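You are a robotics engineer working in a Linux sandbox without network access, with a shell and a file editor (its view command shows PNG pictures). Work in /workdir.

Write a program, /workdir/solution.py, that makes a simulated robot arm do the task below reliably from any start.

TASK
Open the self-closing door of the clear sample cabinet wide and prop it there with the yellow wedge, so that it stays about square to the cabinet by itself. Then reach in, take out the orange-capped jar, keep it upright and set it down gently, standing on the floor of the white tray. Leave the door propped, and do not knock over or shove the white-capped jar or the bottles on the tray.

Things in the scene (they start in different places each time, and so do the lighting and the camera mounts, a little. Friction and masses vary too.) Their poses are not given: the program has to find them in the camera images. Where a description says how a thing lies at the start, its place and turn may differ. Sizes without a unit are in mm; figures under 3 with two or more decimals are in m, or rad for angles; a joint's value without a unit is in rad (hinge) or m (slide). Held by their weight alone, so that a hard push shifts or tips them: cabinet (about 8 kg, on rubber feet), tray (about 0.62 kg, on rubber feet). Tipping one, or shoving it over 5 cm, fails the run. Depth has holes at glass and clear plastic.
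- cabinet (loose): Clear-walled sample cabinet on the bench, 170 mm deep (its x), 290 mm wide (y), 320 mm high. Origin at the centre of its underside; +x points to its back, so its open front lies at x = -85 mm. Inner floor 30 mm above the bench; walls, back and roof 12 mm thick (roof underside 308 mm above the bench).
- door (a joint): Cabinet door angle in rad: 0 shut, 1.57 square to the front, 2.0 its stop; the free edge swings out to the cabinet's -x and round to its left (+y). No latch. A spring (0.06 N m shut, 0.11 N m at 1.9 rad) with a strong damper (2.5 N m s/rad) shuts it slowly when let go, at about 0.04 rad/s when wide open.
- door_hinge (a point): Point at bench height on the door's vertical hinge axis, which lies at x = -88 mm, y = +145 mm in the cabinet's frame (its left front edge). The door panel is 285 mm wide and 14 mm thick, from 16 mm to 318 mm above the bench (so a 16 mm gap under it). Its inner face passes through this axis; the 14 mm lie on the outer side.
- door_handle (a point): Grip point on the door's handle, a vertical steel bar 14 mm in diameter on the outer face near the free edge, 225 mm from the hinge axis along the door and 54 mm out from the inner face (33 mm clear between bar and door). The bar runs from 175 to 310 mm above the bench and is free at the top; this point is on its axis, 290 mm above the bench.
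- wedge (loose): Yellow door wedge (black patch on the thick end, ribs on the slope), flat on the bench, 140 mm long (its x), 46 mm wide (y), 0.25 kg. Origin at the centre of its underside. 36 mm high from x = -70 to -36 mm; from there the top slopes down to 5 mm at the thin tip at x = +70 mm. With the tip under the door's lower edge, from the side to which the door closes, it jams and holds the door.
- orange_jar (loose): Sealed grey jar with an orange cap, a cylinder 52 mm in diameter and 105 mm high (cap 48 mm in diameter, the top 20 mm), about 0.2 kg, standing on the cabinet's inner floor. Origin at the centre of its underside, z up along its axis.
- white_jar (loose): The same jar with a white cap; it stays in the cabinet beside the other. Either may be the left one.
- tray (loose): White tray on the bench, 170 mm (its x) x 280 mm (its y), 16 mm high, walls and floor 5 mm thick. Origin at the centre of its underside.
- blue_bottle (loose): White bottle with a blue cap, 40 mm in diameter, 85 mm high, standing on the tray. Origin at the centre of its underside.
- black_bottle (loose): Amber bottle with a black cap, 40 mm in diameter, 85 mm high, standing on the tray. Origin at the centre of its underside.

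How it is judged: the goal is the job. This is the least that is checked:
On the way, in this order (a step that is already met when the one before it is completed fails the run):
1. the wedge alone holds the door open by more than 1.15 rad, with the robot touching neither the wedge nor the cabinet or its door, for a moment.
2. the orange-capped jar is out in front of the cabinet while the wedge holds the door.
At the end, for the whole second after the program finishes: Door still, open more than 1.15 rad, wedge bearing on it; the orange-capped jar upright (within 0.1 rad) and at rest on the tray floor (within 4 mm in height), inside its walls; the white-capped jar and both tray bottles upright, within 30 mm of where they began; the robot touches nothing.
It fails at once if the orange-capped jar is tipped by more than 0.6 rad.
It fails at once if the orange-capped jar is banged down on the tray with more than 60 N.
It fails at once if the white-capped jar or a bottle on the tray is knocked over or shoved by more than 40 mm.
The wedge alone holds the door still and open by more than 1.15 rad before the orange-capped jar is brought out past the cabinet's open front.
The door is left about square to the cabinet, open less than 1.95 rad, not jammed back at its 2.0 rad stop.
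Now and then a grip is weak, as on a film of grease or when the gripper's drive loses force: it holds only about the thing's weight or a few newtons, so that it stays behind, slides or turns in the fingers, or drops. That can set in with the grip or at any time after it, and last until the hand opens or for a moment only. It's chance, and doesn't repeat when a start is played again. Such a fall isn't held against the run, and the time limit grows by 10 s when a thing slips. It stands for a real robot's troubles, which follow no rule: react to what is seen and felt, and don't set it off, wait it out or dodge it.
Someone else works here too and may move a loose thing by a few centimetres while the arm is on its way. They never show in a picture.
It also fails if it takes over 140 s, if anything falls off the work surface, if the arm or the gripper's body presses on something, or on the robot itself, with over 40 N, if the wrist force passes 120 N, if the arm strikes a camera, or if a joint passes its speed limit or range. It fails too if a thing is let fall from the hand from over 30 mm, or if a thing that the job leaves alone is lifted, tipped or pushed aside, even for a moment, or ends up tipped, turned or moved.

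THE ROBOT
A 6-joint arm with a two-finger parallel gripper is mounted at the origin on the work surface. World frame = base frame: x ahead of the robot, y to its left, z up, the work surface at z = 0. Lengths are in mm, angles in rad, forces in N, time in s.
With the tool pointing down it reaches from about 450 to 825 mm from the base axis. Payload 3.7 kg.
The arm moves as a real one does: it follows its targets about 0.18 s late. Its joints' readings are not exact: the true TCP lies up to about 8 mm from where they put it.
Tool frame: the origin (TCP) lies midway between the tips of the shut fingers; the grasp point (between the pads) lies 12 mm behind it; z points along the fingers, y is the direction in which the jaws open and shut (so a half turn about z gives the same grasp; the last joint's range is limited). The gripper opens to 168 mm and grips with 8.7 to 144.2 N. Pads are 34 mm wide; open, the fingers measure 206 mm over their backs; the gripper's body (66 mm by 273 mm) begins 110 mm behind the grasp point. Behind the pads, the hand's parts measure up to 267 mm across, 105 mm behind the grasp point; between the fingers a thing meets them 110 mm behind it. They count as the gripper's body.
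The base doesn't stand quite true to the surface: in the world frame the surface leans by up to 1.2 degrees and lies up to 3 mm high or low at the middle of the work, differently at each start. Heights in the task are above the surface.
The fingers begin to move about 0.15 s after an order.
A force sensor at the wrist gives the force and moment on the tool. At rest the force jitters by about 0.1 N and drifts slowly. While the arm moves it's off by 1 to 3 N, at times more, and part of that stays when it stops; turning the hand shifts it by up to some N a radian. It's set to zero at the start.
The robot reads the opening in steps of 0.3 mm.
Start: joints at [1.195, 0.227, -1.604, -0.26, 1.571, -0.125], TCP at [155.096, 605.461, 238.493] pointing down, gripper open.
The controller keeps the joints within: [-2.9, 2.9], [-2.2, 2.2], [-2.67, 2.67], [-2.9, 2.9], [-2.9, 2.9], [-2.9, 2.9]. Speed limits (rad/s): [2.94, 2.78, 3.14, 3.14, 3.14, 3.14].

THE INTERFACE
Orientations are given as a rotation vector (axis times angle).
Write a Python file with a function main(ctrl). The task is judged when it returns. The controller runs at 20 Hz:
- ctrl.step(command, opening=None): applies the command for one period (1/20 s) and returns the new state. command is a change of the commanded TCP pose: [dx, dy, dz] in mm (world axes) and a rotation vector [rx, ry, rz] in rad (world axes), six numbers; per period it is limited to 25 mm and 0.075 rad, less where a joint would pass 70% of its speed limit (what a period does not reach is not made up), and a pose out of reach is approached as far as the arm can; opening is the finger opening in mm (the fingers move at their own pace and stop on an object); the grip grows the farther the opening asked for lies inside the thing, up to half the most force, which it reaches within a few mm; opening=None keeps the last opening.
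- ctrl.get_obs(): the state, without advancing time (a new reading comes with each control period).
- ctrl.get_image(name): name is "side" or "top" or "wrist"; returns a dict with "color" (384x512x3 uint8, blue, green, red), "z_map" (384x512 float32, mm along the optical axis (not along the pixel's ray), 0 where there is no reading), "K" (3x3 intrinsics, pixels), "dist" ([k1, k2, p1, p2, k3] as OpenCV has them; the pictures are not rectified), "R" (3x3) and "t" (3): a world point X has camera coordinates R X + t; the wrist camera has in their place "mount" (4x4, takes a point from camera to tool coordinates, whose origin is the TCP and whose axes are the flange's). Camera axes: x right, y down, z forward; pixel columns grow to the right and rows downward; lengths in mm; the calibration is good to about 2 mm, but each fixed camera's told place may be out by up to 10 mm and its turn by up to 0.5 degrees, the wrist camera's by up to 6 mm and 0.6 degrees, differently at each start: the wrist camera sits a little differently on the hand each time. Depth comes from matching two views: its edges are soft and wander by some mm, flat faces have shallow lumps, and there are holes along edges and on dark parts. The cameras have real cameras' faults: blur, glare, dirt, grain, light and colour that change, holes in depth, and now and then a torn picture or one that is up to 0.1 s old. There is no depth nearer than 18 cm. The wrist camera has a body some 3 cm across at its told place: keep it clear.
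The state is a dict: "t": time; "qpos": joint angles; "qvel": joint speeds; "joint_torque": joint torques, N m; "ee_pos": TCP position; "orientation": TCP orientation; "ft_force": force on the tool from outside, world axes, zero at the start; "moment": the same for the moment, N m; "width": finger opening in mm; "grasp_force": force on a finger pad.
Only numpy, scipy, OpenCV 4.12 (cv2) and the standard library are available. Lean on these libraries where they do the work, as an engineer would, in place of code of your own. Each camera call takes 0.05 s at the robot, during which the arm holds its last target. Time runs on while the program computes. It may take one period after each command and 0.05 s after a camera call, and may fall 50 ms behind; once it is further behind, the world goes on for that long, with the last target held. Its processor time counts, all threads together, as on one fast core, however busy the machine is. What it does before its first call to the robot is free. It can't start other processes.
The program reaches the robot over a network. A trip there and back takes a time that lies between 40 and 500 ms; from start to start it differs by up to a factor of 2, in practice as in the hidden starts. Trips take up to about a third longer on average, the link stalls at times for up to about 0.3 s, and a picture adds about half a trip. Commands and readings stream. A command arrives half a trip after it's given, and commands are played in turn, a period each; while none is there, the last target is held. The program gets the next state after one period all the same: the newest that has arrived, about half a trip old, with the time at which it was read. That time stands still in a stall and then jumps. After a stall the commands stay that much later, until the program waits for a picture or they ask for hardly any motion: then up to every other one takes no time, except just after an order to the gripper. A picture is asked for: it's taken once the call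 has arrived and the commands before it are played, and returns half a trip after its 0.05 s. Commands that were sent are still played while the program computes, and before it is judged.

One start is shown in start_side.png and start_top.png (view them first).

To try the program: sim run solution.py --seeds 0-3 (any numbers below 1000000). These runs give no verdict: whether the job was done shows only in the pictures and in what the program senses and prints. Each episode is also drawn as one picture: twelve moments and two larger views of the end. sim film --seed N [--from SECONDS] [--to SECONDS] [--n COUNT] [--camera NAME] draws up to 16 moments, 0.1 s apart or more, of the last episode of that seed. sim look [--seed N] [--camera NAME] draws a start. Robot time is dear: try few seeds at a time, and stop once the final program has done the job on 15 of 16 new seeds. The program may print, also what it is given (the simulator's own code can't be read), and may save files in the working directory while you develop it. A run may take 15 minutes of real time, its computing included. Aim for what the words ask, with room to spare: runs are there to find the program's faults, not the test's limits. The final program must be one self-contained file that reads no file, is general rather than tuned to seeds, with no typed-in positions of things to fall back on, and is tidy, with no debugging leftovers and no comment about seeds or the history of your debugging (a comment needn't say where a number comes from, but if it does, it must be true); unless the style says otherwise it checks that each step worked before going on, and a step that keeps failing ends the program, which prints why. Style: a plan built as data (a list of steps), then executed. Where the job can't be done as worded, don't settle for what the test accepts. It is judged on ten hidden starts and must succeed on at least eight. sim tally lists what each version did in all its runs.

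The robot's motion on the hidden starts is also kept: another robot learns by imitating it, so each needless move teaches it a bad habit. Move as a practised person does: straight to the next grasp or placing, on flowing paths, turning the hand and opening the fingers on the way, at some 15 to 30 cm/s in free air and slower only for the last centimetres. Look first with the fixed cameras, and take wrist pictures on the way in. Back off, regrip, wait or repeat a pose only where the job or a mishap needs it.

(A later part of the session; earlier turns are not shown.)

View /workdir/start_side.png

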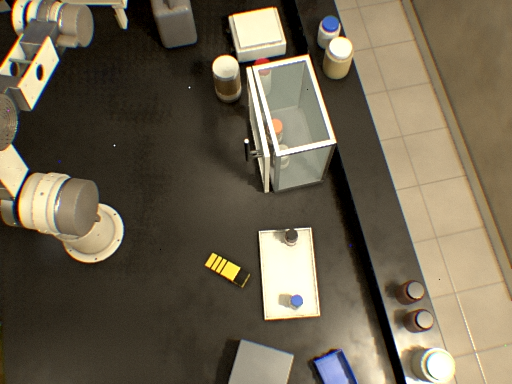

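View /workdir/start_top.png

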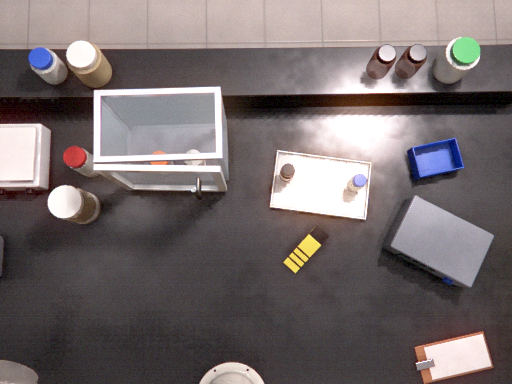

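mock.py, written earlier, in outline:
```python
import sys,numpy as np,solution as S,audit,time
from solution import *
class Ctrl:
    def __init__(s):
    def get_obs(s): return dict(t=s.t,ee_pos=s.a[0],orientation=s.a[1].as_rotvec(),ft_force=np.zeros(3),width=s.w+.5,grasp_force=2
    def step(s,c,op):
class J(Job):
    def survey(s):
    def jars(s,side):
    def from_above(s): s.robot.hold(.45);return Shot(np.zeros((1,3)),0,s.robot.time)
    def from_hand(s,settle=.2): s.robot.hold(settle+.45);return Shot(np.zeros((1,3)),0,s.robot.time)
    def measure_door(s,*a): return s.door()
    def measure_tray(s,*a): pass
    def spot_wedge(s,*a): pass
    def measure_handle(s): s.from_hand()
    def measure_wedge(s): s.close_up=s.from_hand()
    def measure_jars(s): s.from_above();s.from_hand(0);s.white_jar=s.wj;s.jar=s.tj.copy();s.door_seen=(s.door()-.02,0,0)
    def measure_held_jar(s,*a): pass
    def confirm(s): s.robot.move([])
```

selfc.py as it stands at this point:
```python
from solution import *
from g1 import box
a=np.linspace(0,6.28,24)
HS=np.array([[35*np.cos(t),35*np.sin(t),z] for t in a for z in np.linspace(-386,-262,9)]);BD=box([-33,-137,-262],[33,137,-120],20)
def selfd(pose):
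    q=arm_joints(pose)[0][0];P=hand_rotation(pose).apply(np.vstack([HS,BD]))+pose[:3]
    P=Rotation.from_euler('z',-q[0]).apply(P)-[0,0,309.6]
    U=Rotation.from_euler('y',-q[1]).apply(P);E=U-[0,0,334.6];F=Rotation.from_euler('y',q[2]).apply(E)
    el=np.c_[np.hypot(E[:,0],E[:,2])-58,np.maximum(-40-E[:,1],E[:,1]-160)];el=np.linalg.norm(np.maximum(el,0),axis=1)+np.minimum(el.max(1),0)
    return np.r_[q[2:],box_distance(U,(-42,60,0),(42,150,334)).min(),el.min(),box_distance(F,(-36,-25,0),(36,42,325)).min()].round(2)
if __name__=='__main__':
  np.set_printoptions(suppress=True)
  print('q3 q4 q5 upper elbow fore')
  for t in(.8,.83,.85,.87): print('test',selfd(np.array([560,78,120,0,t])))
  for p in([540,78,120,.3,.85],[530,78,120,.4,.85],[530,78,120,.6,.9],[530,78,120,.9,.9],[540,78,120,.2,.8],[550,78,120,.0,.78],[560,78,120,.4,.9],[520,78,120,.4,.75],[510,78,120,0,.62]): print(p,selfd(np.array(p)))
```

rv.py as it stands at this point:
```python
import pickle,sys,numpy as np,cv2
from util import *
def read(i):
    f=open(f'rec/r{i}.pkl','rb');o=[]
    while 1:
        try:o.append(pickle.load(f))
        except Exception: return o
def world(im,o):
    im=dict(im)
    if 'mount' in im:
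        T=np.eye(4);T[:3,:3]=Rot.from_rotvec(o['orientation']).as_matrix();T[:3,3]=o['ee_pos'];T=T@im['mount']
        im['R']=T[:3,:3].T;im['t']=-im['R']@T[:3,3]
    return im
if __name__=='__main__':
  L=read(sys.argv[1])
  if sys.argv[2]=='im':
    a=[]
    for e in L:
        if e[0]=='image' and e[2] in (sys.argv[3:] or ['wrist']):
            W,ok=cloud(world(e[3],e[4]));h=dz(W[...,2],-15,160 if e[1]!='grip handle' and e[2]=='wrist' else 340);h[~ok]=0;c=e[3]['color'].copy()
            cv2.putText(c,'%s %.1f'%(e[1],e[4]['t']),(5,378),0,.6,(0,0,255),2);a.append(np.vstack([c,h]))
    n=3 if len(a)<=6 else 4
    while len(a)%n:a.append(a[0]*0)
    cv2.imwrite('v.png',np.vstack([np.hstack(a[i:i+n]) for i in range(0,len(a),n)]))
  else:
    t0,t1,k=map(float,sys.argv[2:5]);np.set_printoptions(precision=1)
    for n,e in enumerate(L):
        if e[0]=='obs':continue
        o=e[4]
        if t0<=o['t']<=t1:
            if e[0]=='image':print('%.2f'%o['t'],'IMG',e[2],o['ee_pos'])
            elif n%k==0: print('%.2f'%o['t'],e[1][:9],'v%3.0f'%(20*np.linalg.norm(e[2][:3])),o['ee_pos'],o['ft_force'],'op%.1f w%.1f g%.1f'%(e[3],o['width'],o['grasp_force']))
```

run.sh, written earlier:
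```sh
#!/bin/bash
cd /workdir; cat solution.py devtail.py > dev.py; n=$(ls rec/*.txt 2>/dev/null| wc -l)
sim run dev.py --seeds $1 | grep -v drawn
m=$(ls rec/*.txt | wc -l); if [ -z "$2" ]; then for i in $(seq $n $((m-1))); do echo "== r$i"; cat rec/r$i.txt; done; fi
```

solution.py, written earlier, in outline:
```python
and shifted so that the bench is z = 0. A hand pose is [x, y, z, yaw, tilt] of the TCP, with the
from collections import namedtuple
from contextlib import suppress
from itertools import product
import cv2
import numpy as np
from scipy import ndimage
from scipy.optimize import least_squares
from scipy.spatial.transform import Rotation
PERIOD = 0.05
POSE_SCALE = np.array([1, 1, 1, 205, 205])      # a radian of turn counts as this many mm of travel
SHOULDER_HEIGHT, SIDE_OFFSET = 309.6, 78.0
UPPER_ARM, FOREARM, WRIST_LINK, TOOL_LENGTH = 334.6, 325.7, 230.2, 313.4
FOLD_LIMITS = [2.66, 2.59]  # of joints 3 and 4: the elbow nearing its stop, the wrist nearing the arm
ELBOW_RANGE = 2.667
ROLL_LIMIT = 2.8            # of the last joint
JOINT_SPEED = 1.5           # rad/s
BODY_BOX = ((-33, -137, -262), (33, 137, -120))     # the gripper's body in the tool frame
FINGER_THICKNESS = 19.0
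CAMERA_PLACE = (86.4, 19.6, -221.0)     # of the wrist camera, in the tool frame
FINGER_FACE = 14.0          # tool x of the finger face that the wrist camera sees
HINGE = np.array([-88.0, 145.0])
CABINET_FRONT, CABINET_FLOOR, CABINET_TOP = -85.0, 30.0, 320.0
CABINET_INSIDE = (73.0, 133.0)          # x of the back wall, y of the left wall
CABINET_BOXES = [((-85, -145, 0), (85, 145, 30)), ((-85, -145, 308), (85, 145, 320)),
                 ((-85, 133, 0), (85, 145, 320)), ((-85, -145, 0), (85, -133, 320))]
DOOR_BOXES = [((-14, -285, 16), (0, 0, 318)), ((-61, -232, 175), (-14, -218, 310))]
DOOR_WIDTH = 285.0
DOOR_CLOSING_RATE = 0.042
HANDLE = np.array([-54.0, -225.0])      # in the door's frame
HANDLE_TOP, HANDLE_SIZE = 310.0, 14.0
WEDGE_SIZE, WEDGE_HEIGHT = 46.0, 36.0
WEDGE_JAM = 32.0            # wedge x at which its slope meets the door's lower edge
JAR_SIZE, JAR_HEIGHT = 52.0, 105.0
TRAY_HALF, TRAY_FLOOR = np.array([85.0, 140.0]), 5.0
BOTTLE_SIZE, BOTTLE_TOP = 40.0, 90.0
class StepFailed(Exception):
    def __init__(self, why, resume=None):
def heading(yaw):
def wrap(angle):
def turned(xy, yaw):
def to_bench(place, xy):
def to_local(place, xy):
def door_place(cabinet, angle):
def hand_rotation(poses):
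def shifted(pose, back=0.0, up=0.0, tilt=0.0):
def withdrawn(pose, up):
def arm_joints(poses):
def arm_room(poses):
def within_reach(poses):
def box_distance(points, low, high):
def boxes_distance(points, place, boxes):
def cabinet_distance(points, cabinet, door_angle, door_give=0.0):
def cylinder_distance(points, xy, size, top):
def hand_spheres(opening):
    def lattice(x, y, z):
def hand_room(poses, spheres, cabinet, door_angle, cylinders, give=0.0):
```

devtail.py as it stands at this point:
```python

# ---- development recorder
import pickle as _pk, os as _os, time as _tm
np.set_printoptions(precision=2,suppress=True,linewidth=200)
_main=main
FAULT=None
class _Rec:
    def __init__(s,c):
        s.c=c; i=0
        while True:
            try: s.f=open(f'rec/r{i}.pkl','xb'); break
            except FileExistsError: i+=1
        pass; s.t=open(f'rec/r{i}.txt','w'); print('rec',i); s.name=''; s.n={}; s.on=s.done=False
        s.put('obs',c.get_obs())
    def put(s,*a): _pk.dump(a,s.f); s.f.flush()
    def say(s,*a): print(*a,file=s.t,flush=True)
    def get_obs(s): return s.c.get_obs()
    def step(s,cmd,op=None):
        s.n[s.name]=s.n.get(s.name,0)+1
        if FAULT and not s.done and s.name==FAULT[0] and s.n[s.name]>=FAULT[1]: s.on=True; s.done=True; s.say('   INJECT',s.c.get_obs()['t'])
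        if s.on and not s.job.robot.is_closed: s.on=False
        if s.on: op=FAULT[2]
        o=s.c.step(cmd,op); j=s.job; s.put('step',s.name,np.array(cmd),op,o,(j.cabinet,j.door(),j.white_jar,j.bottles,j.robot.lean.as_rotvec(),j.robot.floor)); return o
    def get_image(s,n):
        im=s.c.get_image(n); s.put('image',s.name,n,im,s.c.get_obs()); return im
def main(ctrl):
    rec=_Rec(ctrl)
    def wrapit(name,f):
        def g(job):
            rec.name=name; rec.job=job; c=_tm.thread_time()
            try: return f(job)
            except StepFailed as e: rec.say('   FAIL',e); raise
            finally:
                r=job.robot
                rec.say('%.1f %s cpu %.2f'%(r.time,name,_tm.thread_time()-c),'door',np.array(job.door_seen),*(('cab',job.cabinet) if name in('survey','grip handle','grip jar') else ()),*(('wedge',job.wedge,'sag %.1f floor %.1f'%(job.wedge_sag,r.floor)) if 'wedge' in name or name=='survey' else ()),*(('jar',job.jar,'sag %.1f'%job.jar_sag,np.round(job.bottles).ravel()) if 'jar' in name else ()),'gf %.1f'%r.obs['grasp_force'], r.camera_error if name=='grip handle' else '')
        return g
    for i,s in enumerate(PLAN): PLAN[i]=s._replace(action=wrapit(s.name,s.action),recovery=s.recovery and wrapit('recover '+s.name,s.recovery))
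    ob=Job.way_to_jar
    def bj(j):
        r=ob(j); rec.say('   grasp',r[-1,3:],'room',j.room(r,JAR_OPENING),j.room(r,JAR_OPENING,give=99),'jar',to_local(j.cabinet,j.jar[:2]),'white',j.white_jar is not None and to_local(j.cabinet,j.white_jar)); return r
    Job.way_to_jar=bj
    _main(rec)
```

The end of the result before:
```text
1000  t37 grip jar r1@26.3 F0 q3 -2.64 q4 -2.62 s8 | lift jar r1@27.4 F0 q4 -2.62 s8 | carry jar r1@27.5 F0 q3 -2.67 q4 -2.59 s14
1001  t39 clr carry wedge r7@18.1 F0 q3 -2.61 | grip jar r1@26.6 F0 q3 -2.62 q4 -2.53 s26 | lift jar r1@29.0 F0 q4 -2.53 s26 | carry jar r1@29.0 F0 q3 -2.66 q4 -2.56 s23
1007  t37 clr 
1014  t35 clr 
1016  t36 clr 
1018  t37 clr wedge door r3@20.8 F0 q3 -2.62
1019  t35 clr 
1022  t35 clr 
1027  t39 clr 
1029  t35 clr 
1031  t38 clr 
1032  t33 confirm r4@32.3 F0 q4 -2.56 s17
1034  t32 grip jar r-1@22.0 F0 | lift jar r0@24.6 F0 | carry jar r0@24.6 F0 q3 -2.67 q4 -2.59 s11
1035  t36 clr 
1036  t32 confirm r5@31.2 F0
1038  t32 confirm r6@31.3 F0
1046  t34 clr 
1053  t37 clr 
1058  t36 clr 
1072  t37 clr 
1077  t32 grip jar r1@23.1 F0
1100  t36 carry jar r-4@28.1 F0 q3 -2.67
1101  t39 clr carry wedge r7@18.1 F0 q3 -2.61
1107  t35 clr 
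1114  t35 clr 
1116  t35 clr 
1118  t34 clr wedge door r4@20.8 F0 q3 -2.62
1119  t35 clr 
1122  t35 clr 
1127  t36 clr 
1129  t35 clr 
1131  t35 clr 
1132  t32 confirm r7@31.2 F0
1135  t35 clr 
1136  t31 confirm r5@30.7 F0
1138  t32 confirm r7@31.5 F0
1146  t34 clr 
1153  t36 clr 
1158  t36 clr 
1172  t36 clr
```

```bash
cd /workdir && cat > t12.py <<'E'
from mock import *
import selfc,itertools
from rv import Rot
oa=audit.audit
def au(L):
    m=(999,)
    for e in L[::2]:
        o=e[4];y,p,_=Rot.from_rotvec(o['orientation']).as_euler('ZYX');P=np.r_[o['ee_pos'],y,-p];s=selfc.selfd(P)
        if s[1]>-2.4 and s[3:].min()<m[0]: m=(s[3:].min(),e[1],P,s)
        if e[1]=='wedge door' and sys.argv[1]=='1018': print(P,e[5][1],hand_room(P,hand_spheres(46),e[5][0],e[5][1],[],99))
    print(m);return oa(L)
audit.audit=au
for i in sys.argv[1:]: run(int(i))
E
python3 t12.py 1000 1001 1002 1005 1100 1040; python3 t12.py 1018
```

```text
(np.float64(51.3), 'grip jar', array([501.67, 200.43, 113.65,   0.26,   0.62]), array([-2.59, -2.39,  1.6 , 97.1 , 91.85, 51.3 ]))
(np.float64(51.4), 'grip jar', array([546.12, 180.16, 110.6 ,   0.17,   0.67]), array([ -2.47,  -2.39,   1.56, 103.71,  91.2 ,  51.4 ]))
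(np.float64(50.26), 'grip jar', array([545.24, 156.34, 110.72,   0.39,   0.66]), array([-2.52, -2.38,  1.8 , 99.9 , 87.61, 50.26]))
(np.float64(50.79), 'set jar down', array([ 547.88, -266.53,   87.56,   -0.02,    0.82]), array([ -2.34,  -2.39,   2.16, 101.39,  85.37,  50.79]))
(np.float64(62.2), 'carry jar', array([468.33, 149.06, 116.19,  -0.3 ,   0.66]), array([ -2.66,  -2.33,   1.16, 102.68,  97.38,  62.2 ]))
(np.float64(50.4), 'grip jar', array([616.98,  57.51, 114.01,   0.28,   0.76]), array([ -2.35,  -2.38,   1.89, 102.58,  86.55,  50.4 ]))
[434.34  44.62  32.82  -1.19   0.  ] 1.362299999999993 [14.57]
[433.76  46.12  31.62  -1.19  -0.  ] 1.3580999999999928 [15.81]
[432.33  49.76  28.92  -1.19  -0.  ] 1.3538999999999928 [18.65]
[430.17  55.26  25.93  -1.19   0.  ] 1.3496999999999928 [21.94]
[427.49  62.08  23.96  -1.19  -0.  ] 1.3454999999999926 [24.45]
[424.5   69.68  22.96  -1.19  -0.  ] 1.3412999999999926 [26.2]
[421.35  77.67  22.47  -1.18  -0.  ] 1.3370999999999926 [27.62]
[418.09  85.72  22.23  -1.19   0.  ] 1.3328999999999924 [28.97]
[414.62  93.21  22.11  -1.19   0.  ] 1.3286999999999924 [30.5]
[410.84  99.71  22.06  -1.21  -0.  ] 1.3244999999999925 [32.39]
[406.86 105.49  22.03  -1.24  -0.  ] 1.3202999999999923 [34.68]
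[402.87 110.98  22.01  -1.27   0.  ] 1.3160999999999923 [37.24]
[398.99 116.4   22.01  -1.3   -0.  ] 1.3118999999999923 [39.98]
[395.24 121.85  22.    -1.33  -0.  ] 1.307699999999992 [42.85]
[391.64 127.37  22.    -1.37   0.  ] 1.303499999999992 [45.82]
[388.25 132.99  22.    -1.4   -0.  ] 1.2992999999999921 [48.81]
[385.03 138.71  22.    -1.43  -0.  ] 1.295099999999992 [51.02]
[381.99 144.52  22.    -1.47  -0.  ] 1.290899999999992 [51.45]
[379.17 150.44  22.    -1.5   -0.  ] 1.2866999999999917 [51.85]
[376.57 156.4   22.    -1.54  -0.  ] 1.2824999999999918 [52.26]
[374.32 161.79  22.    -1.57   0.  ] 1.2782999999999918 [52.72]
[372.79 165.52  22.    -1.59  -0.  ] 1.2740999999999916 [53.12]
[371.98 167.5   22.    -1.6   -0.  ] 1.2698999999999916 [53.37]
[371.58 168.48  22.    -1.6   -0.  ] 1.2656999999999916 [53.5]
[371.39 168.95  22.    -1.61  -0.  ] 1.2614999999999914 [53.56]
(np.float64(51.21), 'grip jar', array([575.49, 105.36, 116.14,   0.42,   0.72]), array([ -2.47,  -2.38,   1.94, 101.4 ,  87.06,  51.21]))
```

```bash
cd /workdir && sed -i "s/if 'wedge' in name or name=='survey'/if 'wedge' in name or 'clear' in name or name=='survey'/; s/'sag %.1f floor %.1f'%(job.wedge_sag,r.floor))/'sag %.1f floor %.1f'%(job.wedge_sag,r.floor),job.wedge_grasp and np.round(job.wedge_grasp,1))/" devtail.py && ./run.sh 207,342,333,339
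```

```text
seed 207: ran (36.43 s, 0.71 s of it while the program computed)
  peaks (forces smoothed over 0.04 s; joint_speed as a share of its limit): {'wrist_N': 26.13, 'joint_speed': 0.55}; upsets: ['wedge was moved 16 mm at 13.6 s']
  printed:
    rec 31
    30.0 s, grip jar: the edges of the cabinet's floor are not seen
    31.6 s, grip jar: the edges of the cabinet's floor are not seen
    33.3 s, grip jar: the edges of the cabinet's floor are not seen
    34.9 s, grip jar: the edges of the cabinet's floor are not seen
    Giving up: 'grip jar' failed 4 times.
seed 342: ran (45.29 s, 1.56 s of it while the program computed)
  peaks (forces smoothed over 0.04 s; joint_speed as a share of its limit): {'wrist_N': 14.13, 'joint_speed': 0.5}; upsets: ['wedge was moved 17 mm at 12.3 s']
  printed:
    rec 30
    Done after 43.9 s.
seed 333: ran (49.81 s, 2.36 s of it while the program computed)
  peaks (forces smoothed over 0.04 s; joint_speed as a share of its limit): {'wrist_N': 29.53, 'joint_speed': 0.46}
  printed:
    rec 28
    5.5 s, clear door's way: the wedge is not seen lying on the bench
    Done after 48.4 s.
seed 339: ran (43.13 s, 1.64 s of it while the program computed)
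  peaks (forces smoothed over 0.04 s; joint_speed as a share of its limit): {'wrist_N': 12.93, 'joint_speed': 0.48}; upsets: ['wedge was moved 16 mm at 13.5 s']
  printed:
    rec 29
    Done after 41.6 s.
4 run
== r28
0.8 survey cpu 0.75 door [0.07 0.81 0.02] cab [673.49  -4.78   0.08] wedge [457.   -76.     3.41] sag 0.0 floor 4.6 None gf 0.0 
   FAIL the wedge is not seen lying on the bench
5.5 clear door's way cpu 1.44 door [0.07 0.81 0.02] wedge [457.   -76.     3.41] sag 0.0 floor 6.1 [ 20.  -18.    0.4] gf 0.0 
7.3 recover clear door's way cpu 0.74 door [0.   6.21 0.04] wedge [455.64 -71.34   3.51] sag 0.0 floor 3.0 [ 20.  -18.    0.4] gf 0.0 
15.5 clear door's way cpu 3.20 door [0.   6.21 0.04] wedge [ 418.64 -209.34    3.44] sag 0.0 floor 8.3 [  0.  -36.    0.4] gf 19.6 
20.6 grip handle cpu 0.32 door [-0.02 19.99  0.  ] cab [673.1   -4.2    0.08] gf 13.0 [ 1.85 -2.46 -2.38]
24.3 swing door cpu 0.44 door [ 1.86 23.8   0.04] gf 0.0 
29.4 grip wedge cpu 0.86 door [ 1.63 29.27  0.04] wedge [ 414.   -212.      3.44] sag 0.0 floor 6.2 [0] gf 14.0 
32.5 carry wedge cpu 0.15 door [ 1.63 29.27  0.04] wedge [ 414.   -212.      3.44] sag 2.0 floor 2.7 [0] gf 26.2 
34.2 wedge door cpu 0.05 door [ 1.63 34.25  0.  ] wedge [404.59  98.03   1.59] sag 2.0 floor 2.7 [0] gf 25.0 
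   grasp [-0.21  0.82] room [ 8.44 12.26 16.48] [30.65 28.62 16.94] jar [-21.8  -59.61] white [-18.29  35.08]
39.4 grip jar cpu 1.00 door [ 1.58 39.2   0.  ] cab [672.29   0.76   0.07] jar [655.01 -60.31  29.55] sag 0.0 [ 590. -423.  546. -249.] gf 22.4 
40.5 lift jar cpu 0.06 door [ 1.58 39.2   0.  ] jar [655.01 -60.31  29.55] sag -1.1 [ 590. -423.  546. -249.] gf 22.4 
43.8 carry jar cpu 0.28 door [ 1.58 39.2   0.  ] jar [655.01 -60.31  29.55] sag -1.1 [ 590. -423.  546. -249.] gf 22.4 
46.5 set jar down cpu 0.52 door [ 1.58 39.2   0.  ] jar [ 590.12 -333.94    5.  ] sag -1.5 [ 596. -421.  553. -246.] gf 22.5 
48.4 confirm cpu 0.25 door [ 1.58 47.78  0.  ] gf 0.0 
== r29
1.1 survey cpu 0.72 door [0.07 1.09 0.02] cab [667.62 199.97  -0.08] wedge [537.    12.     3.02] sag 0.0 floor 1.1 None gf 0.0 
6.9 grip handle cpu 0.37 door [-0.01  6.12  0.  ] cab [671.47 188.91  -0.08] gf 13.2 [ 3.02  0.79 -6.49]
10.6 swing door cpu 0.37 door [1.86 9.97 0.04] gf 0.0 
17.7 draw wedge out cpu 1.49 door [1.86 9.97 0.04] wedge [462.     4.     3.06] sag 0.0 floor -6.1 [0.  0.  0.1] gf 31.6 
21.2 grip wedge cpu 0.82 door [ 1.44 21.11  0.04] wedge [458.     5.     3.02] sag 0.0 floor -8.7 [0] gf 18.5 
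24.2 carry wedge cpu 0.21 door [ 1.44 21.11  0.04] wedge [458.     5.     3.02] sag 1.4 floor -8.7 [0] gf 26.1 
26.5 wedge door cpu 0.07 door [ 1.63 26.49  0.  ] wedge [392.53 335.97   1.43] sag 1.4 floor -8.7 [0] gf 26.0 
   grasp [-0.2   0.74] room [23.69 12.32 12.32] [37.3  30.42 15.74] jar [-38.59 -52.  ] white [-33.67  34.85]
31.8 grip jar cpu 0.79 door [ 1.61 31.82  0.  ] cab [668.64 187.65  -0.08] jar [626.12 138.82  28.74] sag 0.0 [ 643. -342.  633. -177.] gf 16.1 
33.2 lift jar cpu 0.04 door [ 1.61 31.82  0.  ] jar [626.12 138.82  28.74] sag -1.2 [ 643. -342.  633. -177.] gf 24.2 
36.5 carry jar cpu 0.30 door [ 1.61 31.82  0.  ] jar [626.12 138.82  28.74] sag -1.2 [ 643. -342.  633. -177.] gf 22.3 
39.5 set jar down cpu 0.55 door [ 1.61 31.82  0.  ] jar [ 589.85 -261.06    5.  ] sag 4.5 [ 639. -177.  646. -343.] gf 22.3 
41.6 confirm cpu 0.25 door [ 1.62 41.02  0.  ] gf 0.0 
== r30
0.7 survey cpu 0.55 door [0.07 0.74 0.02] cab [607.68 154.27  -0.09] wedge [ 467.   -104.      3.15] sag 0.0 floor 6.6 None gf 0.0 
6.1 grip handle cpu 0.36 door [-0.01  5.46  0.  ] cab [612.34 162.7   -0.09] gf 11.4 [ 4.85  2.7  -2.72]
9.6 swing door cpu 0.53 door [1.86 9.16 0.04] gf 0.0 
16.5 draw wedge out cpu 1.36 door [1.86 9.16 0.04] wedge [ 420.   -112.      3.18] sag 0.0 floor 1.4 [0. 0. 0.] gf 23.3 
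19.6 grip wedge cpu 0.86 door [ 1.46 19.38  0.04] wedge [ 419.   -111.      3.22] sag 0.0 floor 0.1 [0] gf 25.5 
23.1 carry wedge cpu 0.45 door [ 1.46 19.38  0.04] wedge [ 419.   -111.      3.22] sag -0.1 floor -0.6 [0] gf 26.7 
25.7 wedge door cpu 0.08 door [ 1.75 25.68  0.  ] wedge [355.75 332.12   1.3 ] sag -0.1 floor -0.6 [0] gf 26.3 
   grasp [0.25 0.82] room [6.24 6.41 4.79] [6.24 6.41 6.2 ] jar [-29.06  38.27] white [-34.49 -52.22]
31.9 grip jar cpu 1.19 door [ 1.74 31.73  0.  ] cab [610.54 160.95  -0.09] jar [585.19 201.77  29.3 ] sag 0.0 [ 557. -422.  527. -243.] gf 24.5 
33.0 lift jar cpu 0.06 door [ 1.74 31.73  0.  ] jar [585.19 201.77  29.3 ] sag -2.4 [ 557. -422.  527. -243.] gf 24.6 
39.5 carry jar cpu 0.77 door [ 1.74 31.73  0.  ] jar [585.19 201.77  29.3 ] sag -2.4 [ 557. -422.  527. -243.] gf 24.6 
42.1 set jar down cpu 0.56 door [ 1.74 31.73  0.  ] jar [ 563.66 -332.58    5.  ] sag -4.3 [ 531. -244.  558. -423.] gf 24.6 
43.9 confirm cpu 0.24 door [ 1.74 43.42  0.  ] gf 0.0 
== r31
1.1 survey cpu 0.87 door [0.03 1.1  0.02] cab [570.57 176.1   -0.03] wedge [ 331.   -269.      2.28] sag 0.0 floor 9.1 None gf 0.0 
6.8 grip handle cpu 0.34 door [-0.  6.  0.] cab [577.27 178.44  -0.03] gf 12.6 [ 7.18 -2.24 -0.43]
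10.5 swing door cpu 0.45 door [1.86 9.86 0.04] gf 0.0 
17.0 grip wedge cpu 0.90 door [ 1.6  16.89  0.04] wedge [ 357.   -255.      2.24] sag 0.0 floor 8.2 [0] gf 26.0 
22.4 carry wedge cpu 0.78 door [ 1.6  16.89  0.04] wedge [ 357.   -255.      2.24] sag -0.0 floor 9.1 [0] gf 26.7 
24.8 wedge door cpu 0.09 door [ 1.75 24.76  0.  ] wedge [330.66 328.21   1.36] sag -0.0 floor 9.1 [0] gf 25.7 
   FAIL the edges of the cabinet's floor are not seen
30.0 grip jar cpu 0.73 door [ 1.77 29.33  0.  ] cab [512.19 180.93  -0.03] jar [547.44 211.39  29.74] sag 0.0 [ 514. -358.  453. -173.] gf 0.0 
30.0 recover grip jar cpu 0.00 door [ 1.77 29.33  0.  ] jar [547.44 211.39  29.74] sag 0.0 [ 514. -358.  453. -173.] gf 0.0 
   FAIL the edges of the cabinet's floor are not seen
31.6 grip jar cpu 0.23 door [ 1.75 31.01  0.  ] cab [512.19 180.93  -0.03] jar [547.44 211.39  29.74] sag 0.0 [ 514. -358.  453. -173.] gf 0.0 
31.6 recover grip jar cpu 0.00 door [ 1.75 31.01  0.  ] jar [547.44 211.39  29.74] sag 0.0 [ 514. -358.  453. -173.] gf 0.0 
   FAIL the edges of the cabinet's floor are not seen
33.3 grip jar cpu 0.23 door [ 1.75 32.65  0.  ] cab [512.19 180.93  -0.03] jar [547.44 211.39  29.74] sag 0.0 [ 514. -358.  453. -173.] gf 0.0 
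33.3 recover grip jar cpu 0.00 door [ 1.75 32.65  0.  ] jar [547.44 211.39  29.74] sag 0.0 [ 514. -358.  453. -173.] gf 0.0 
   FAIL the edges of the cabinet's floor are not seen
34.9 grip jar cpu 0.31 door [ 1.77 34.29  0.  ] cab [512.19 180.93  -0.03] jar [547.44 211.39  29.74] sag 0.0 [ 514. -358.  453. -173.] gf 0.0 
r28 clear door's way r41@5.0 F4 q3 -2.66 | recover clear door's way r42@6.8 F1 q3 -2.66 | clear door's way r20@14.5 F6 q3 -2.67 | grip handle r6@19.7 F4 q3 -2.62 | swing door r99@20.7 F30 | grip wedge r19@25.3 F4 | carry wedge r22@32.0 F8 | wedge door r6@33.7 F15 | grip jar r9@38.2 F13 q3 -2.62 | lift jar r16@40.1 F3 | carry jar r16@41.0 F4 q3 -2.63 q4 -2.57 s16 | set jar down r22@46.5 F8 | confirm r17@46.9 F10
r29 grip handle r7@6.0 F4 | swing door r99@6.9 F13 | draw wedge out r14@12.0 F7 | grip wedge r39@20.2 F5 | carry wedge r25@23.6 F7 | wedge door r23@24.2 F8 | grip jar r12@31.1 F7 | lift jar r16@32.6 F4 | carry jar r16@33.4 F5 q3 -2.61 q4 -2.57 s17 | set jar down r31@39.4 F6 q4 -2.50 s29 | confirm r27@40.1 F2
r30 grip handle r10@5.2 F3 | swing door r99@6.1 F14 | draw wedge out r12@10.7 F8 | grip wedge r31@18.5 F9 | carry wedge r9@22.2 F8 q3 -2.61 | wedge door r12@23.1 F10 | grip jar r5@31.9 F8 q3 -2.64 q4 -2.59 s14 | lift jar r5@32.6 F3 q4 -2.59 s14 | carry jar r5@33.5 F4 q3 -2.65 q4 -2.57 s18 | set jar down r23@41.6 F4 | confirm r18@42.8 F2
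r31 grip handle r8@5.9 F3 | swing door r99@6.8 F27 | grip wedge r17@11.6 F4 | carry wedge r12@21.8 F8 q3 -2.66 | wedge door r13@22.5 F11 q3 -2.66 | grip jar r-6@28.6 F11 q3 -2.62
```

```bash
cd /workdir && python3 rv.py 31 im && cp v.png v0.png && python3 rv.py 28 im
```

View /workdir/v0.png

View /workdir/v.png

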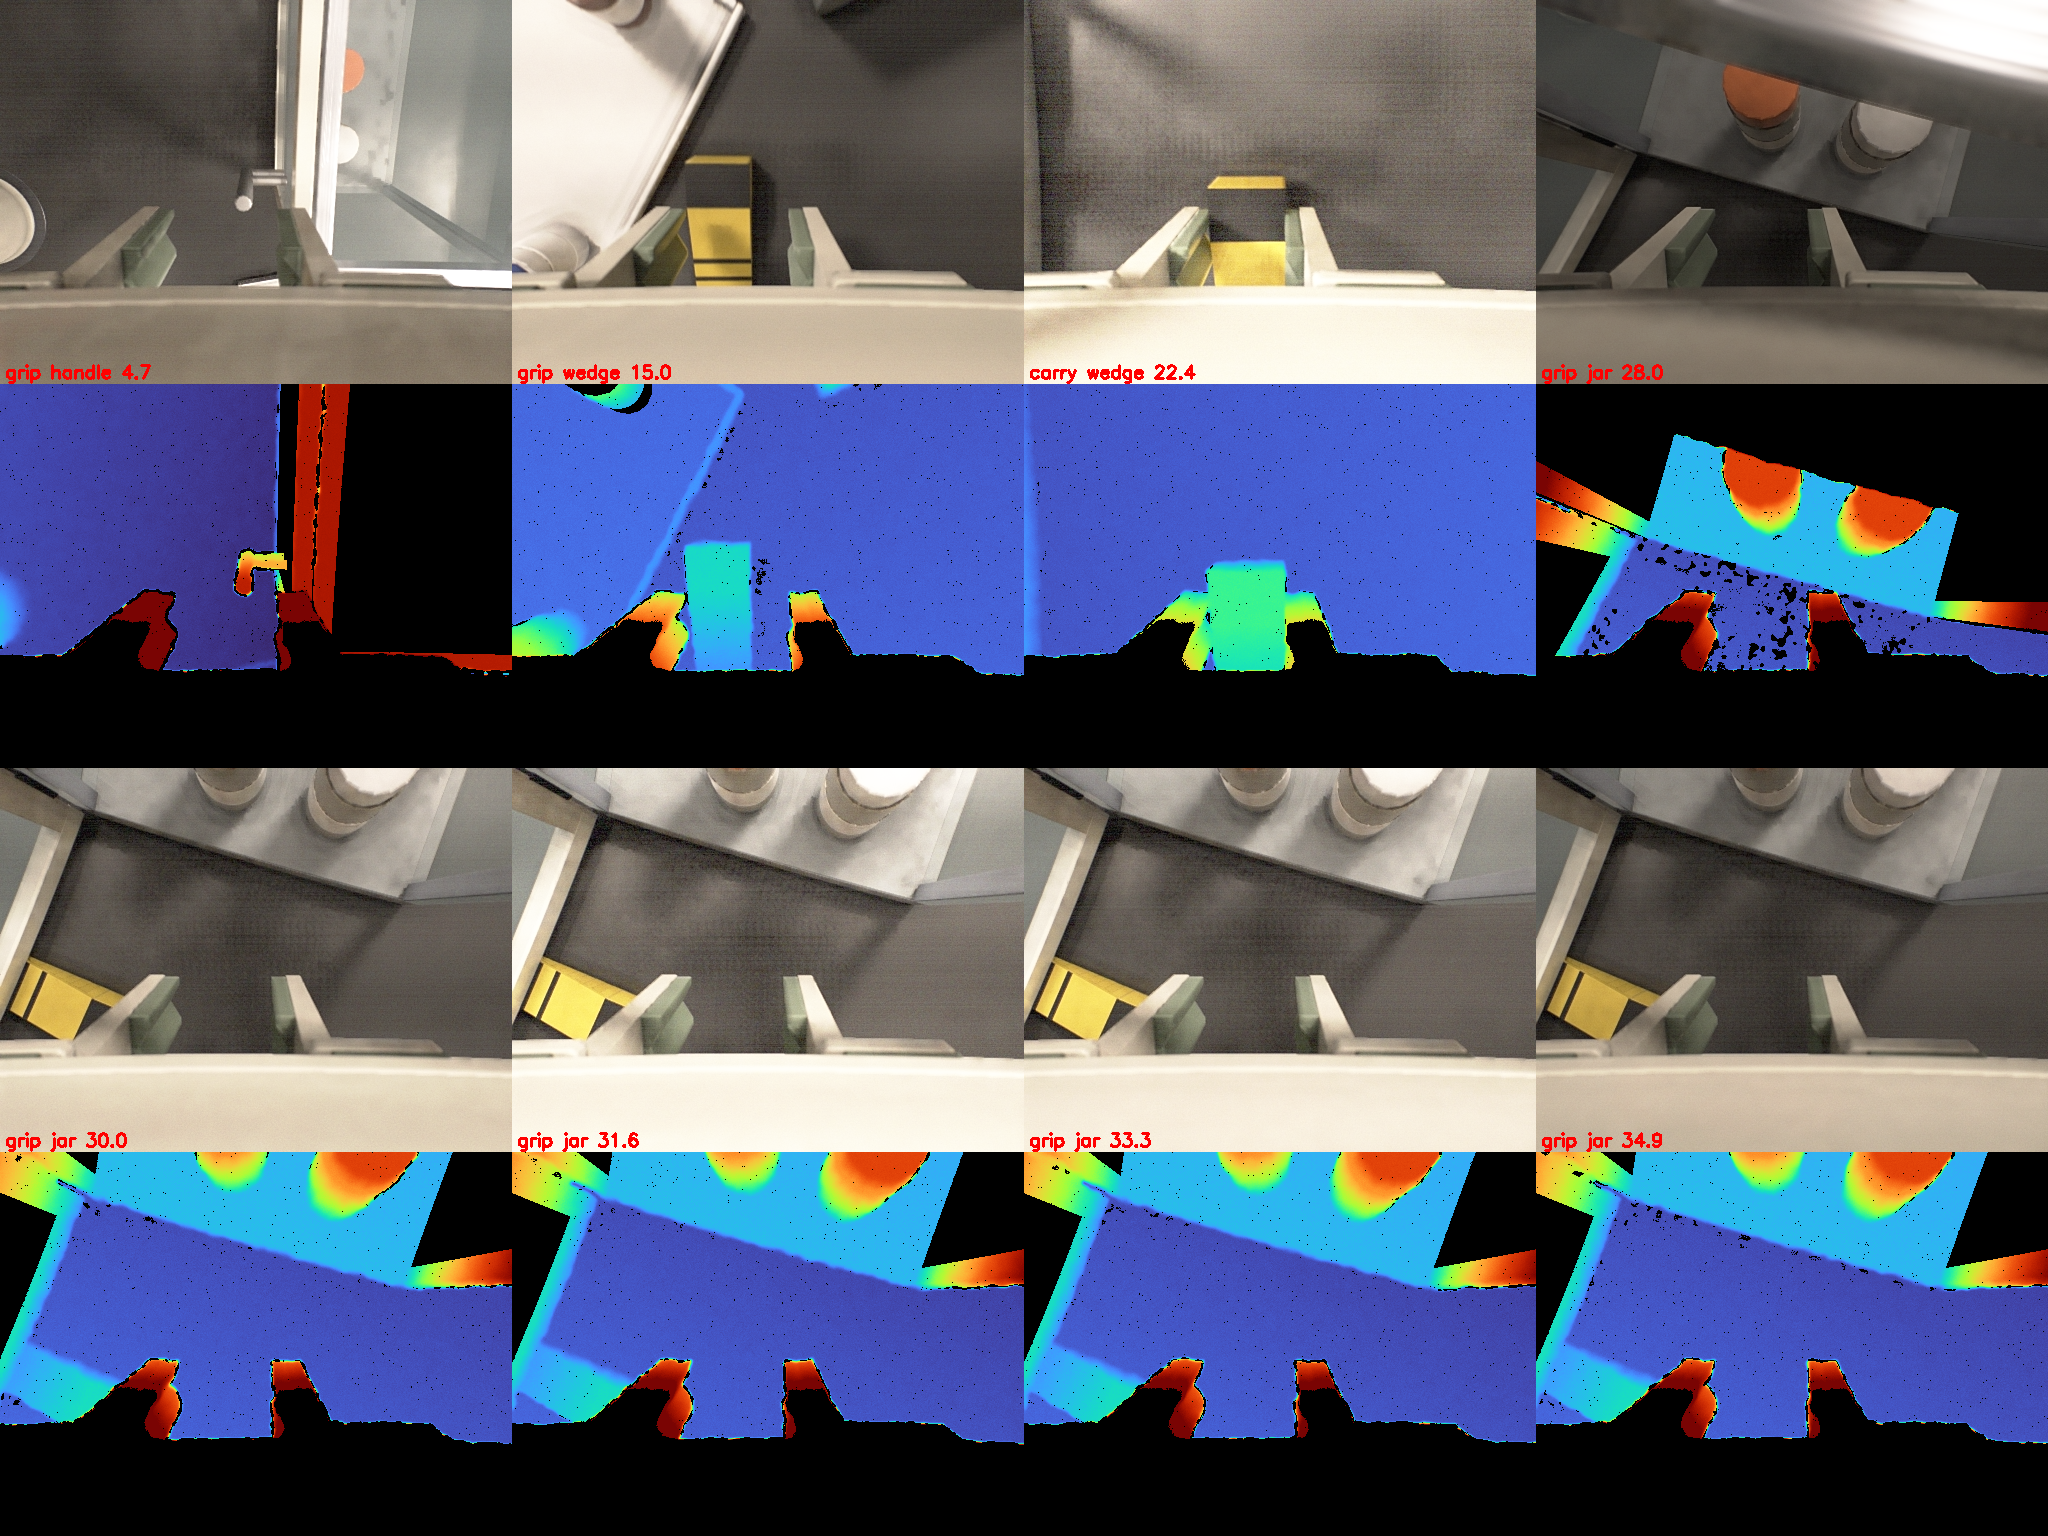

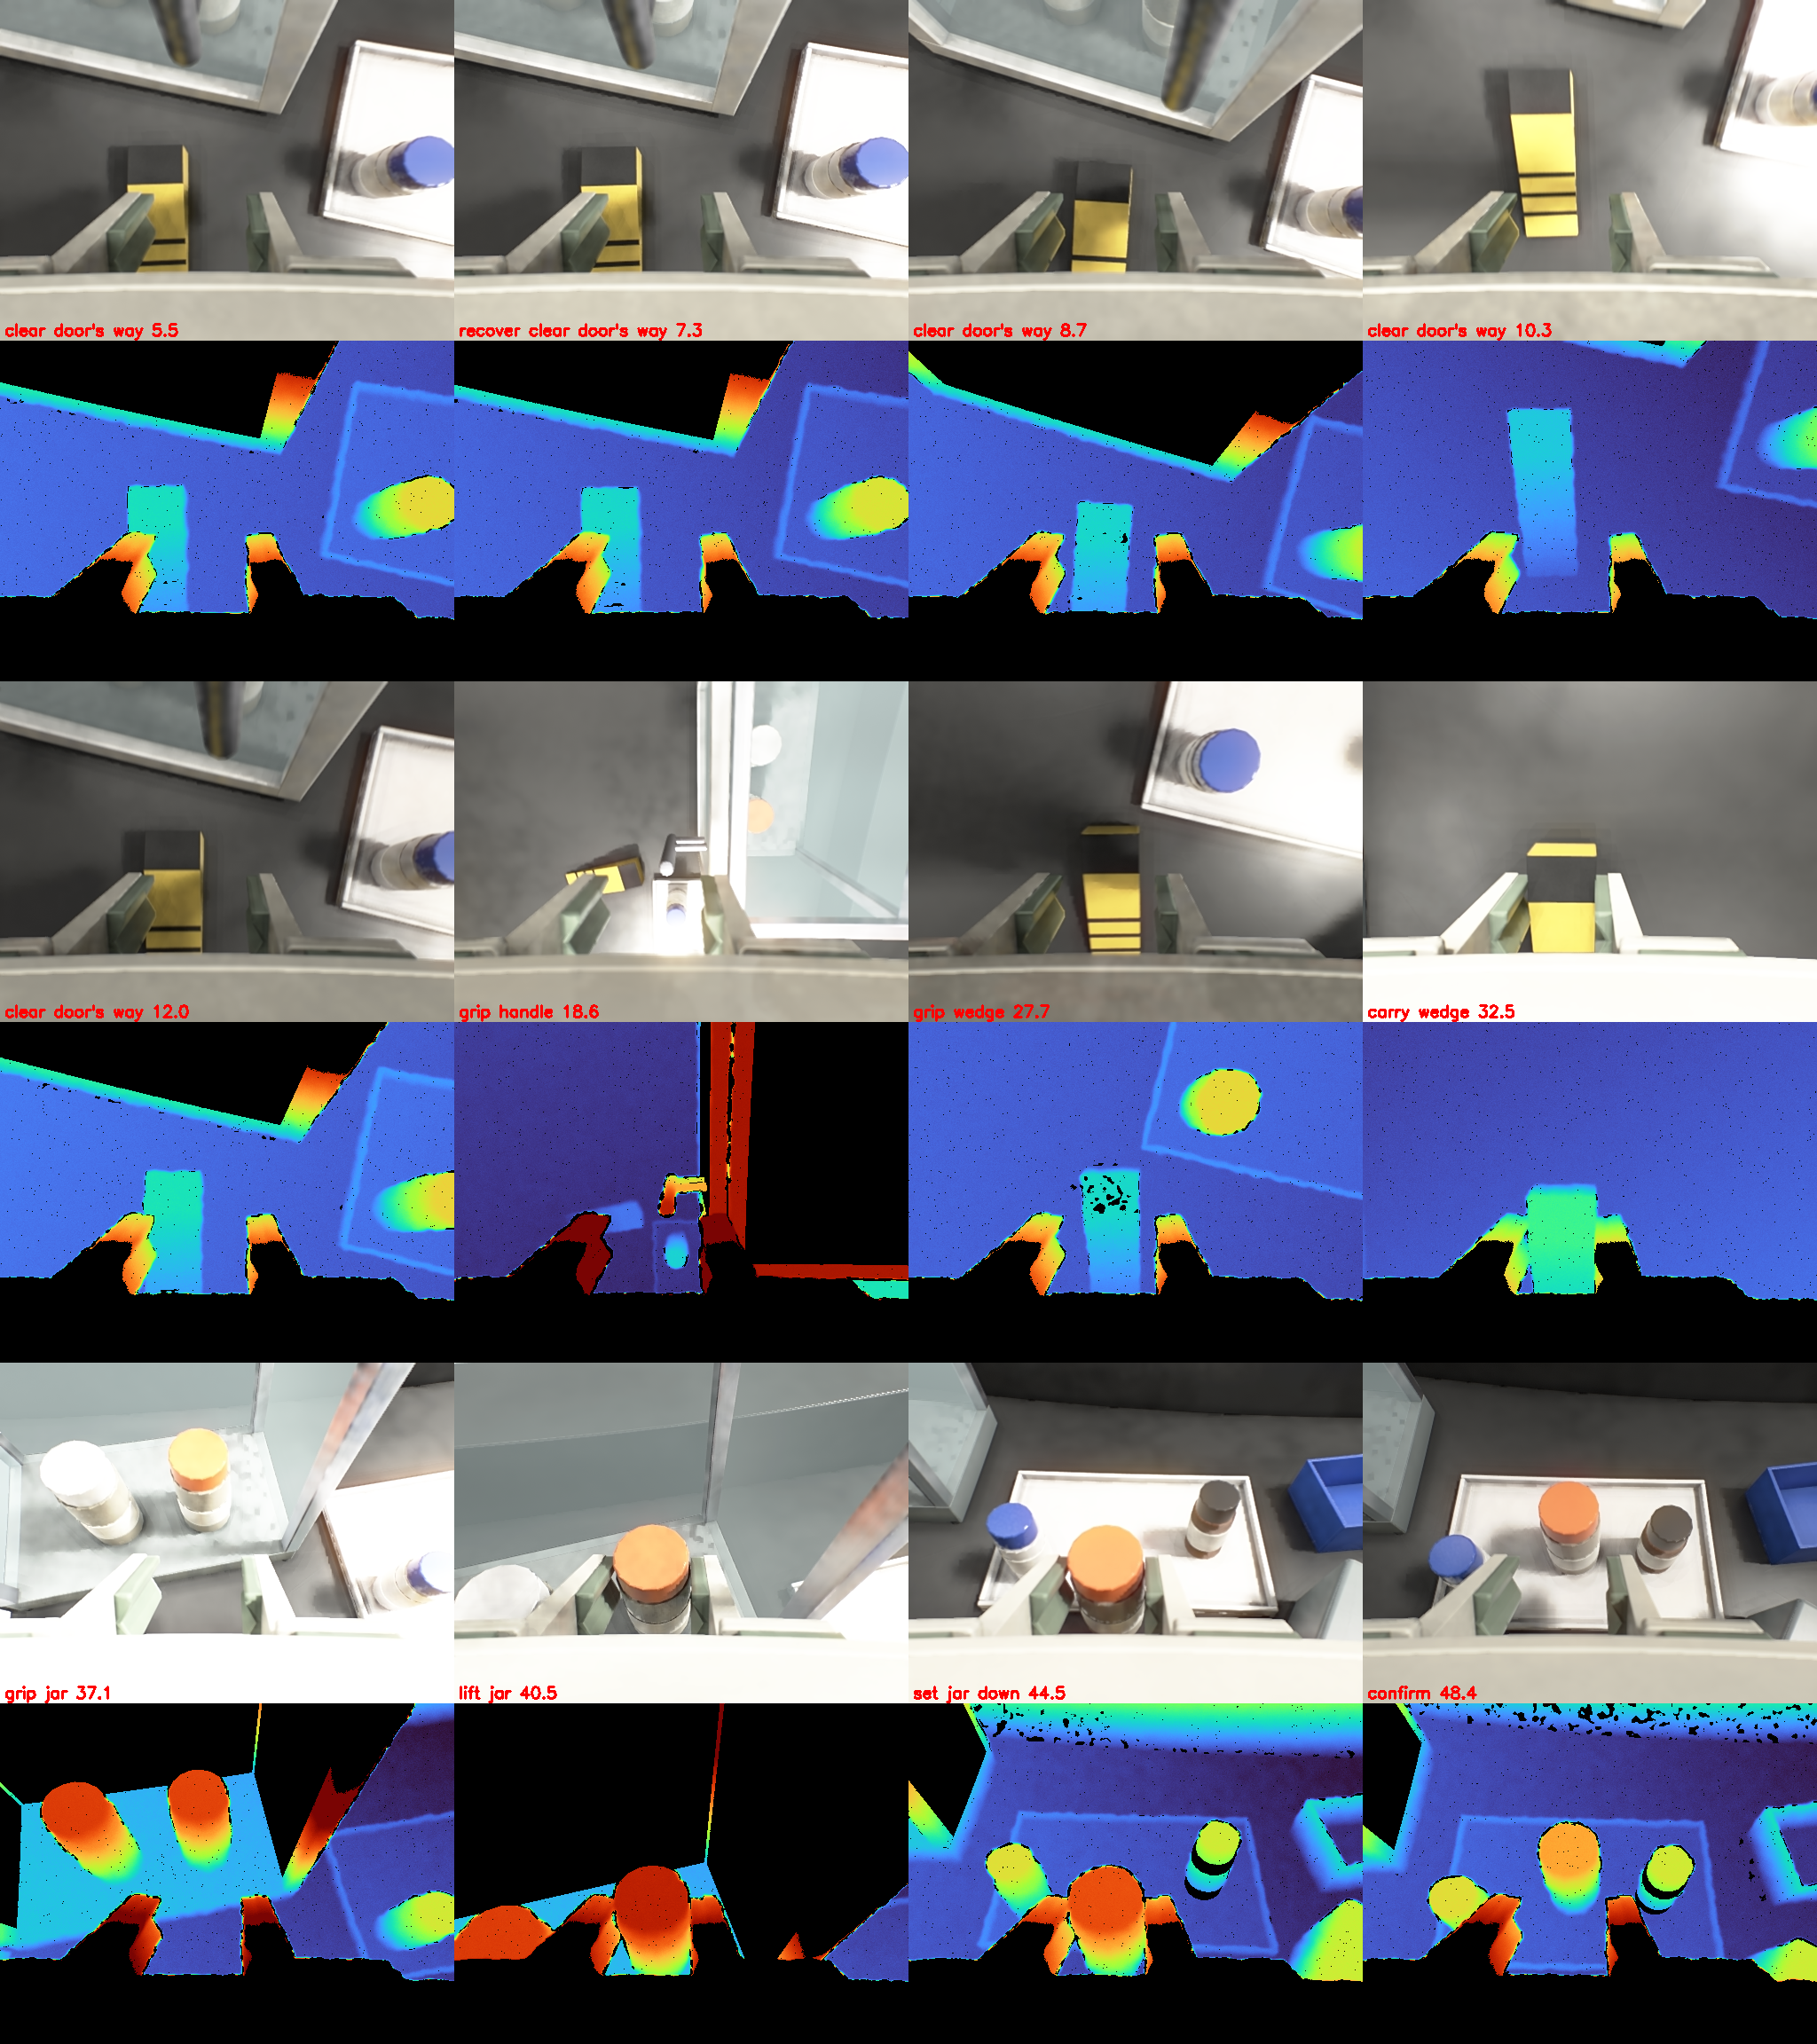

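```bash
cd /workdir && cat replay.py; cat > t13.py <<'E'
from rv import *
import solution as S
from solution import *
np.set_printoptions(precision=3,suppress=True,linewidth=200)
import glob
for i in range(17,32):
  L=read(i);last=None;err=None
  for e in L:
    if e[0]=='step': last=e
    if e[0]=='image' and e[2]=='wrist':
        im,o=e[3],e[4];P,_=camera_points(im);P=P@im['mount'][:3,:3].T+im['mount'][:3,3]
        if err is None: err=finger_offset(P,o['width'])
        if not('grip wedge' in e[1] or 'clear' in e[1] or 'draw' in e[1]): continue
        P=P-err;gap=np.abs(P[:,1])-o['width']/2;P=P[~((np.abs(P[:,0])<26)&(gap>-3)&(gap<28)&(P[:,2]<5))]
        W=Rot.from_rotvec(last[5][4]).inv().apply(Rot.from_rotvec(o['orientation']).apply(P)+o['ee_pos']-[0,0,last[5][5]])
        n=W[(np.abs(W[:,:2]-o['ee_pos'][:2]).max(1)<150)&(np.abs(W[:,2])<20)];W[:,2]-=np.median(n[:,2])
        pl=bench_plane(W[np.abs(W[:,:2]-o['ee_pos'][:2]).max(1)<200])
        sh=Shot(W,0,0);ms=[]
        om=S.match_shape
        def m(*a): r=om(*a);ms.append(r[1]);return r
        S.match_shape=m
        try: w=pin_wedge(sh,around(o['ee_pos'],110),ALL_YAWS,2)
        except StepFailed: w=None
        S.match_shape=om
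        print(i,e[1],w,np.array(ms),pl)
E
python3 t13.py
```

```text
# replay a recording's pictures through the current program (arm poses come from the recording)
from rv import *
import solution as S
def shots(i):
    L=read(i);ims=[e for e in L if e[0]=='image']
    class C:
        k=0;o=L[0][1]
        def get_obs(s):return s.o
        def get_image(s,n): s.o=s.e[4];return s.e[3]
        def step(s,*a):return s.o
    c=C();j=S.Job(c);it=iter(ims[:2])
    g=c.get_image
    def gi(n): c.e=next(it);return g(n)
    c.get_image=gi;j.survey();c.get_image=g
    return j,c,ims[2:]
17 clear wedge [489.244 -16.243   2.436] [0.134 0.059] [-0.004  0.007  2.579]
17 grip wedge [431.898 -83.165   2.504] [0.087 0.041] [-0.008  0.009  4.747]
18 grip wedge [ 437.378 -120.157    2.732] [0.096 0.027] [0.003 0.013 0.016]
19 grip wedge [ 554.353 -105.382    2.472] [0.103 0.034] [-0.003  0.012  2.961]
20 grip wedge [ 449.7   -197.125    2.308] [0.071 0.026] [ 0.014 -0.006 -8.186]
20 grip wedge [419.378 -78.382   1.952] [0.084 0.036] [-0.013  0.006  6.796]
21 grip wedge [ 308.159 -292.261    1.916] [0.086 0.028] [-0.003  0.003  2.334]
22 grip wedge [ 404.385 -187.78     2.472] [0.074 0.029] [-0.001  0.005  1.167]
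22 grip wedge [366.115 322.735   1.496] [0.028 0.028] [-0.011 -0.005  5.23 ]
23 grip wedge [ 447.255 -172.175    2.796] [0.067 0.037] [  0.023   0.001 -12.532]
24 grip wedge [ 362.384 -226.712    2.372] [0.063 0.023] [-0.007  0.007  4.814]
24 grip wedge [ 361.033 -222.38     2.372] [0.105 0.037] [-0.012  0.011  7.718]
25 grip wedge [ 458.007 -135.274    3.184] [0.037 0.029] [-0.003  0.01   2.633]
25 grip wedge [ 455.609 -132.419    3.184] [0.058 0.034] [-0.008  0.011  5.38 ]
25 grip wedge [ 453.635 -129.133    3.184] [0.046 0.026] [-0.008  0.012  5.052]
26 grip wedge [ 363.552 -225.468    2.34 ] [0.073 0.025] [-0.007  0.007  4.818]
27 grip wedge [ 355.664 -253.604    2.244] [0.117 0.047] [0.02  0.022 1.694]
27 grip wedge [ 356.218 -250.085    2.244] [0.088 0.032] [0.016 0.027 3.807]
27 grip wedge [ 358.525 -249.092    2.244] [0.108 0.029] [0.016 0.027 3.984]
27 grip wedge [ 364.391 -251.97     2.244] [0.103 0.033] [ 0.025  0.017 -2.333]
28 clear door's way [459.063 -70.778   3.48 ] [0.228 0.075] [-0.     0.007  0.385]
28 recover clear door's way [456.237 -70.047   3.48 ] [0.242 0.081] [-0.008  0.01   4.671]
28 clear door's way [454.242 -68.607   3.444] [0.071 0.042] [-0.01   0.01   5.195]
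28 clear door's way [448.807 -70.099   3.444] [0.08  0.046] [-0.026  0.008 12.674]
28 clear door's way [459.126 -70.523   3.476] [0.193 0.048] [ 0.008  0.009 -3.812]
28 grip wedge [ 413.905 -212.738    3.444] [0.06 0.03] [ 0.003  0.002 -1.503]
29 draw wedge out [520.587   6.002   3.024] [0.097 0.034] [-0.004  0.006  2.073]
29 grip wedge [457.74    6.28    3.024] [0.065 0.04 ] [-0.019  0.007 10.274]
30 draw wedge out [ 460.812 -111.539    3.184] [0.088 0.024] [-0.008  0.01   4.785]
30 grip wedge [ 417.914 -109.773    3.184] [0.033 0.036] [-0.014  0.013  7.65 ]
31 grip wedge [ 355.668 -253.609    2.244] [0.114 0.039] [0.02  0.022 1.591]
```

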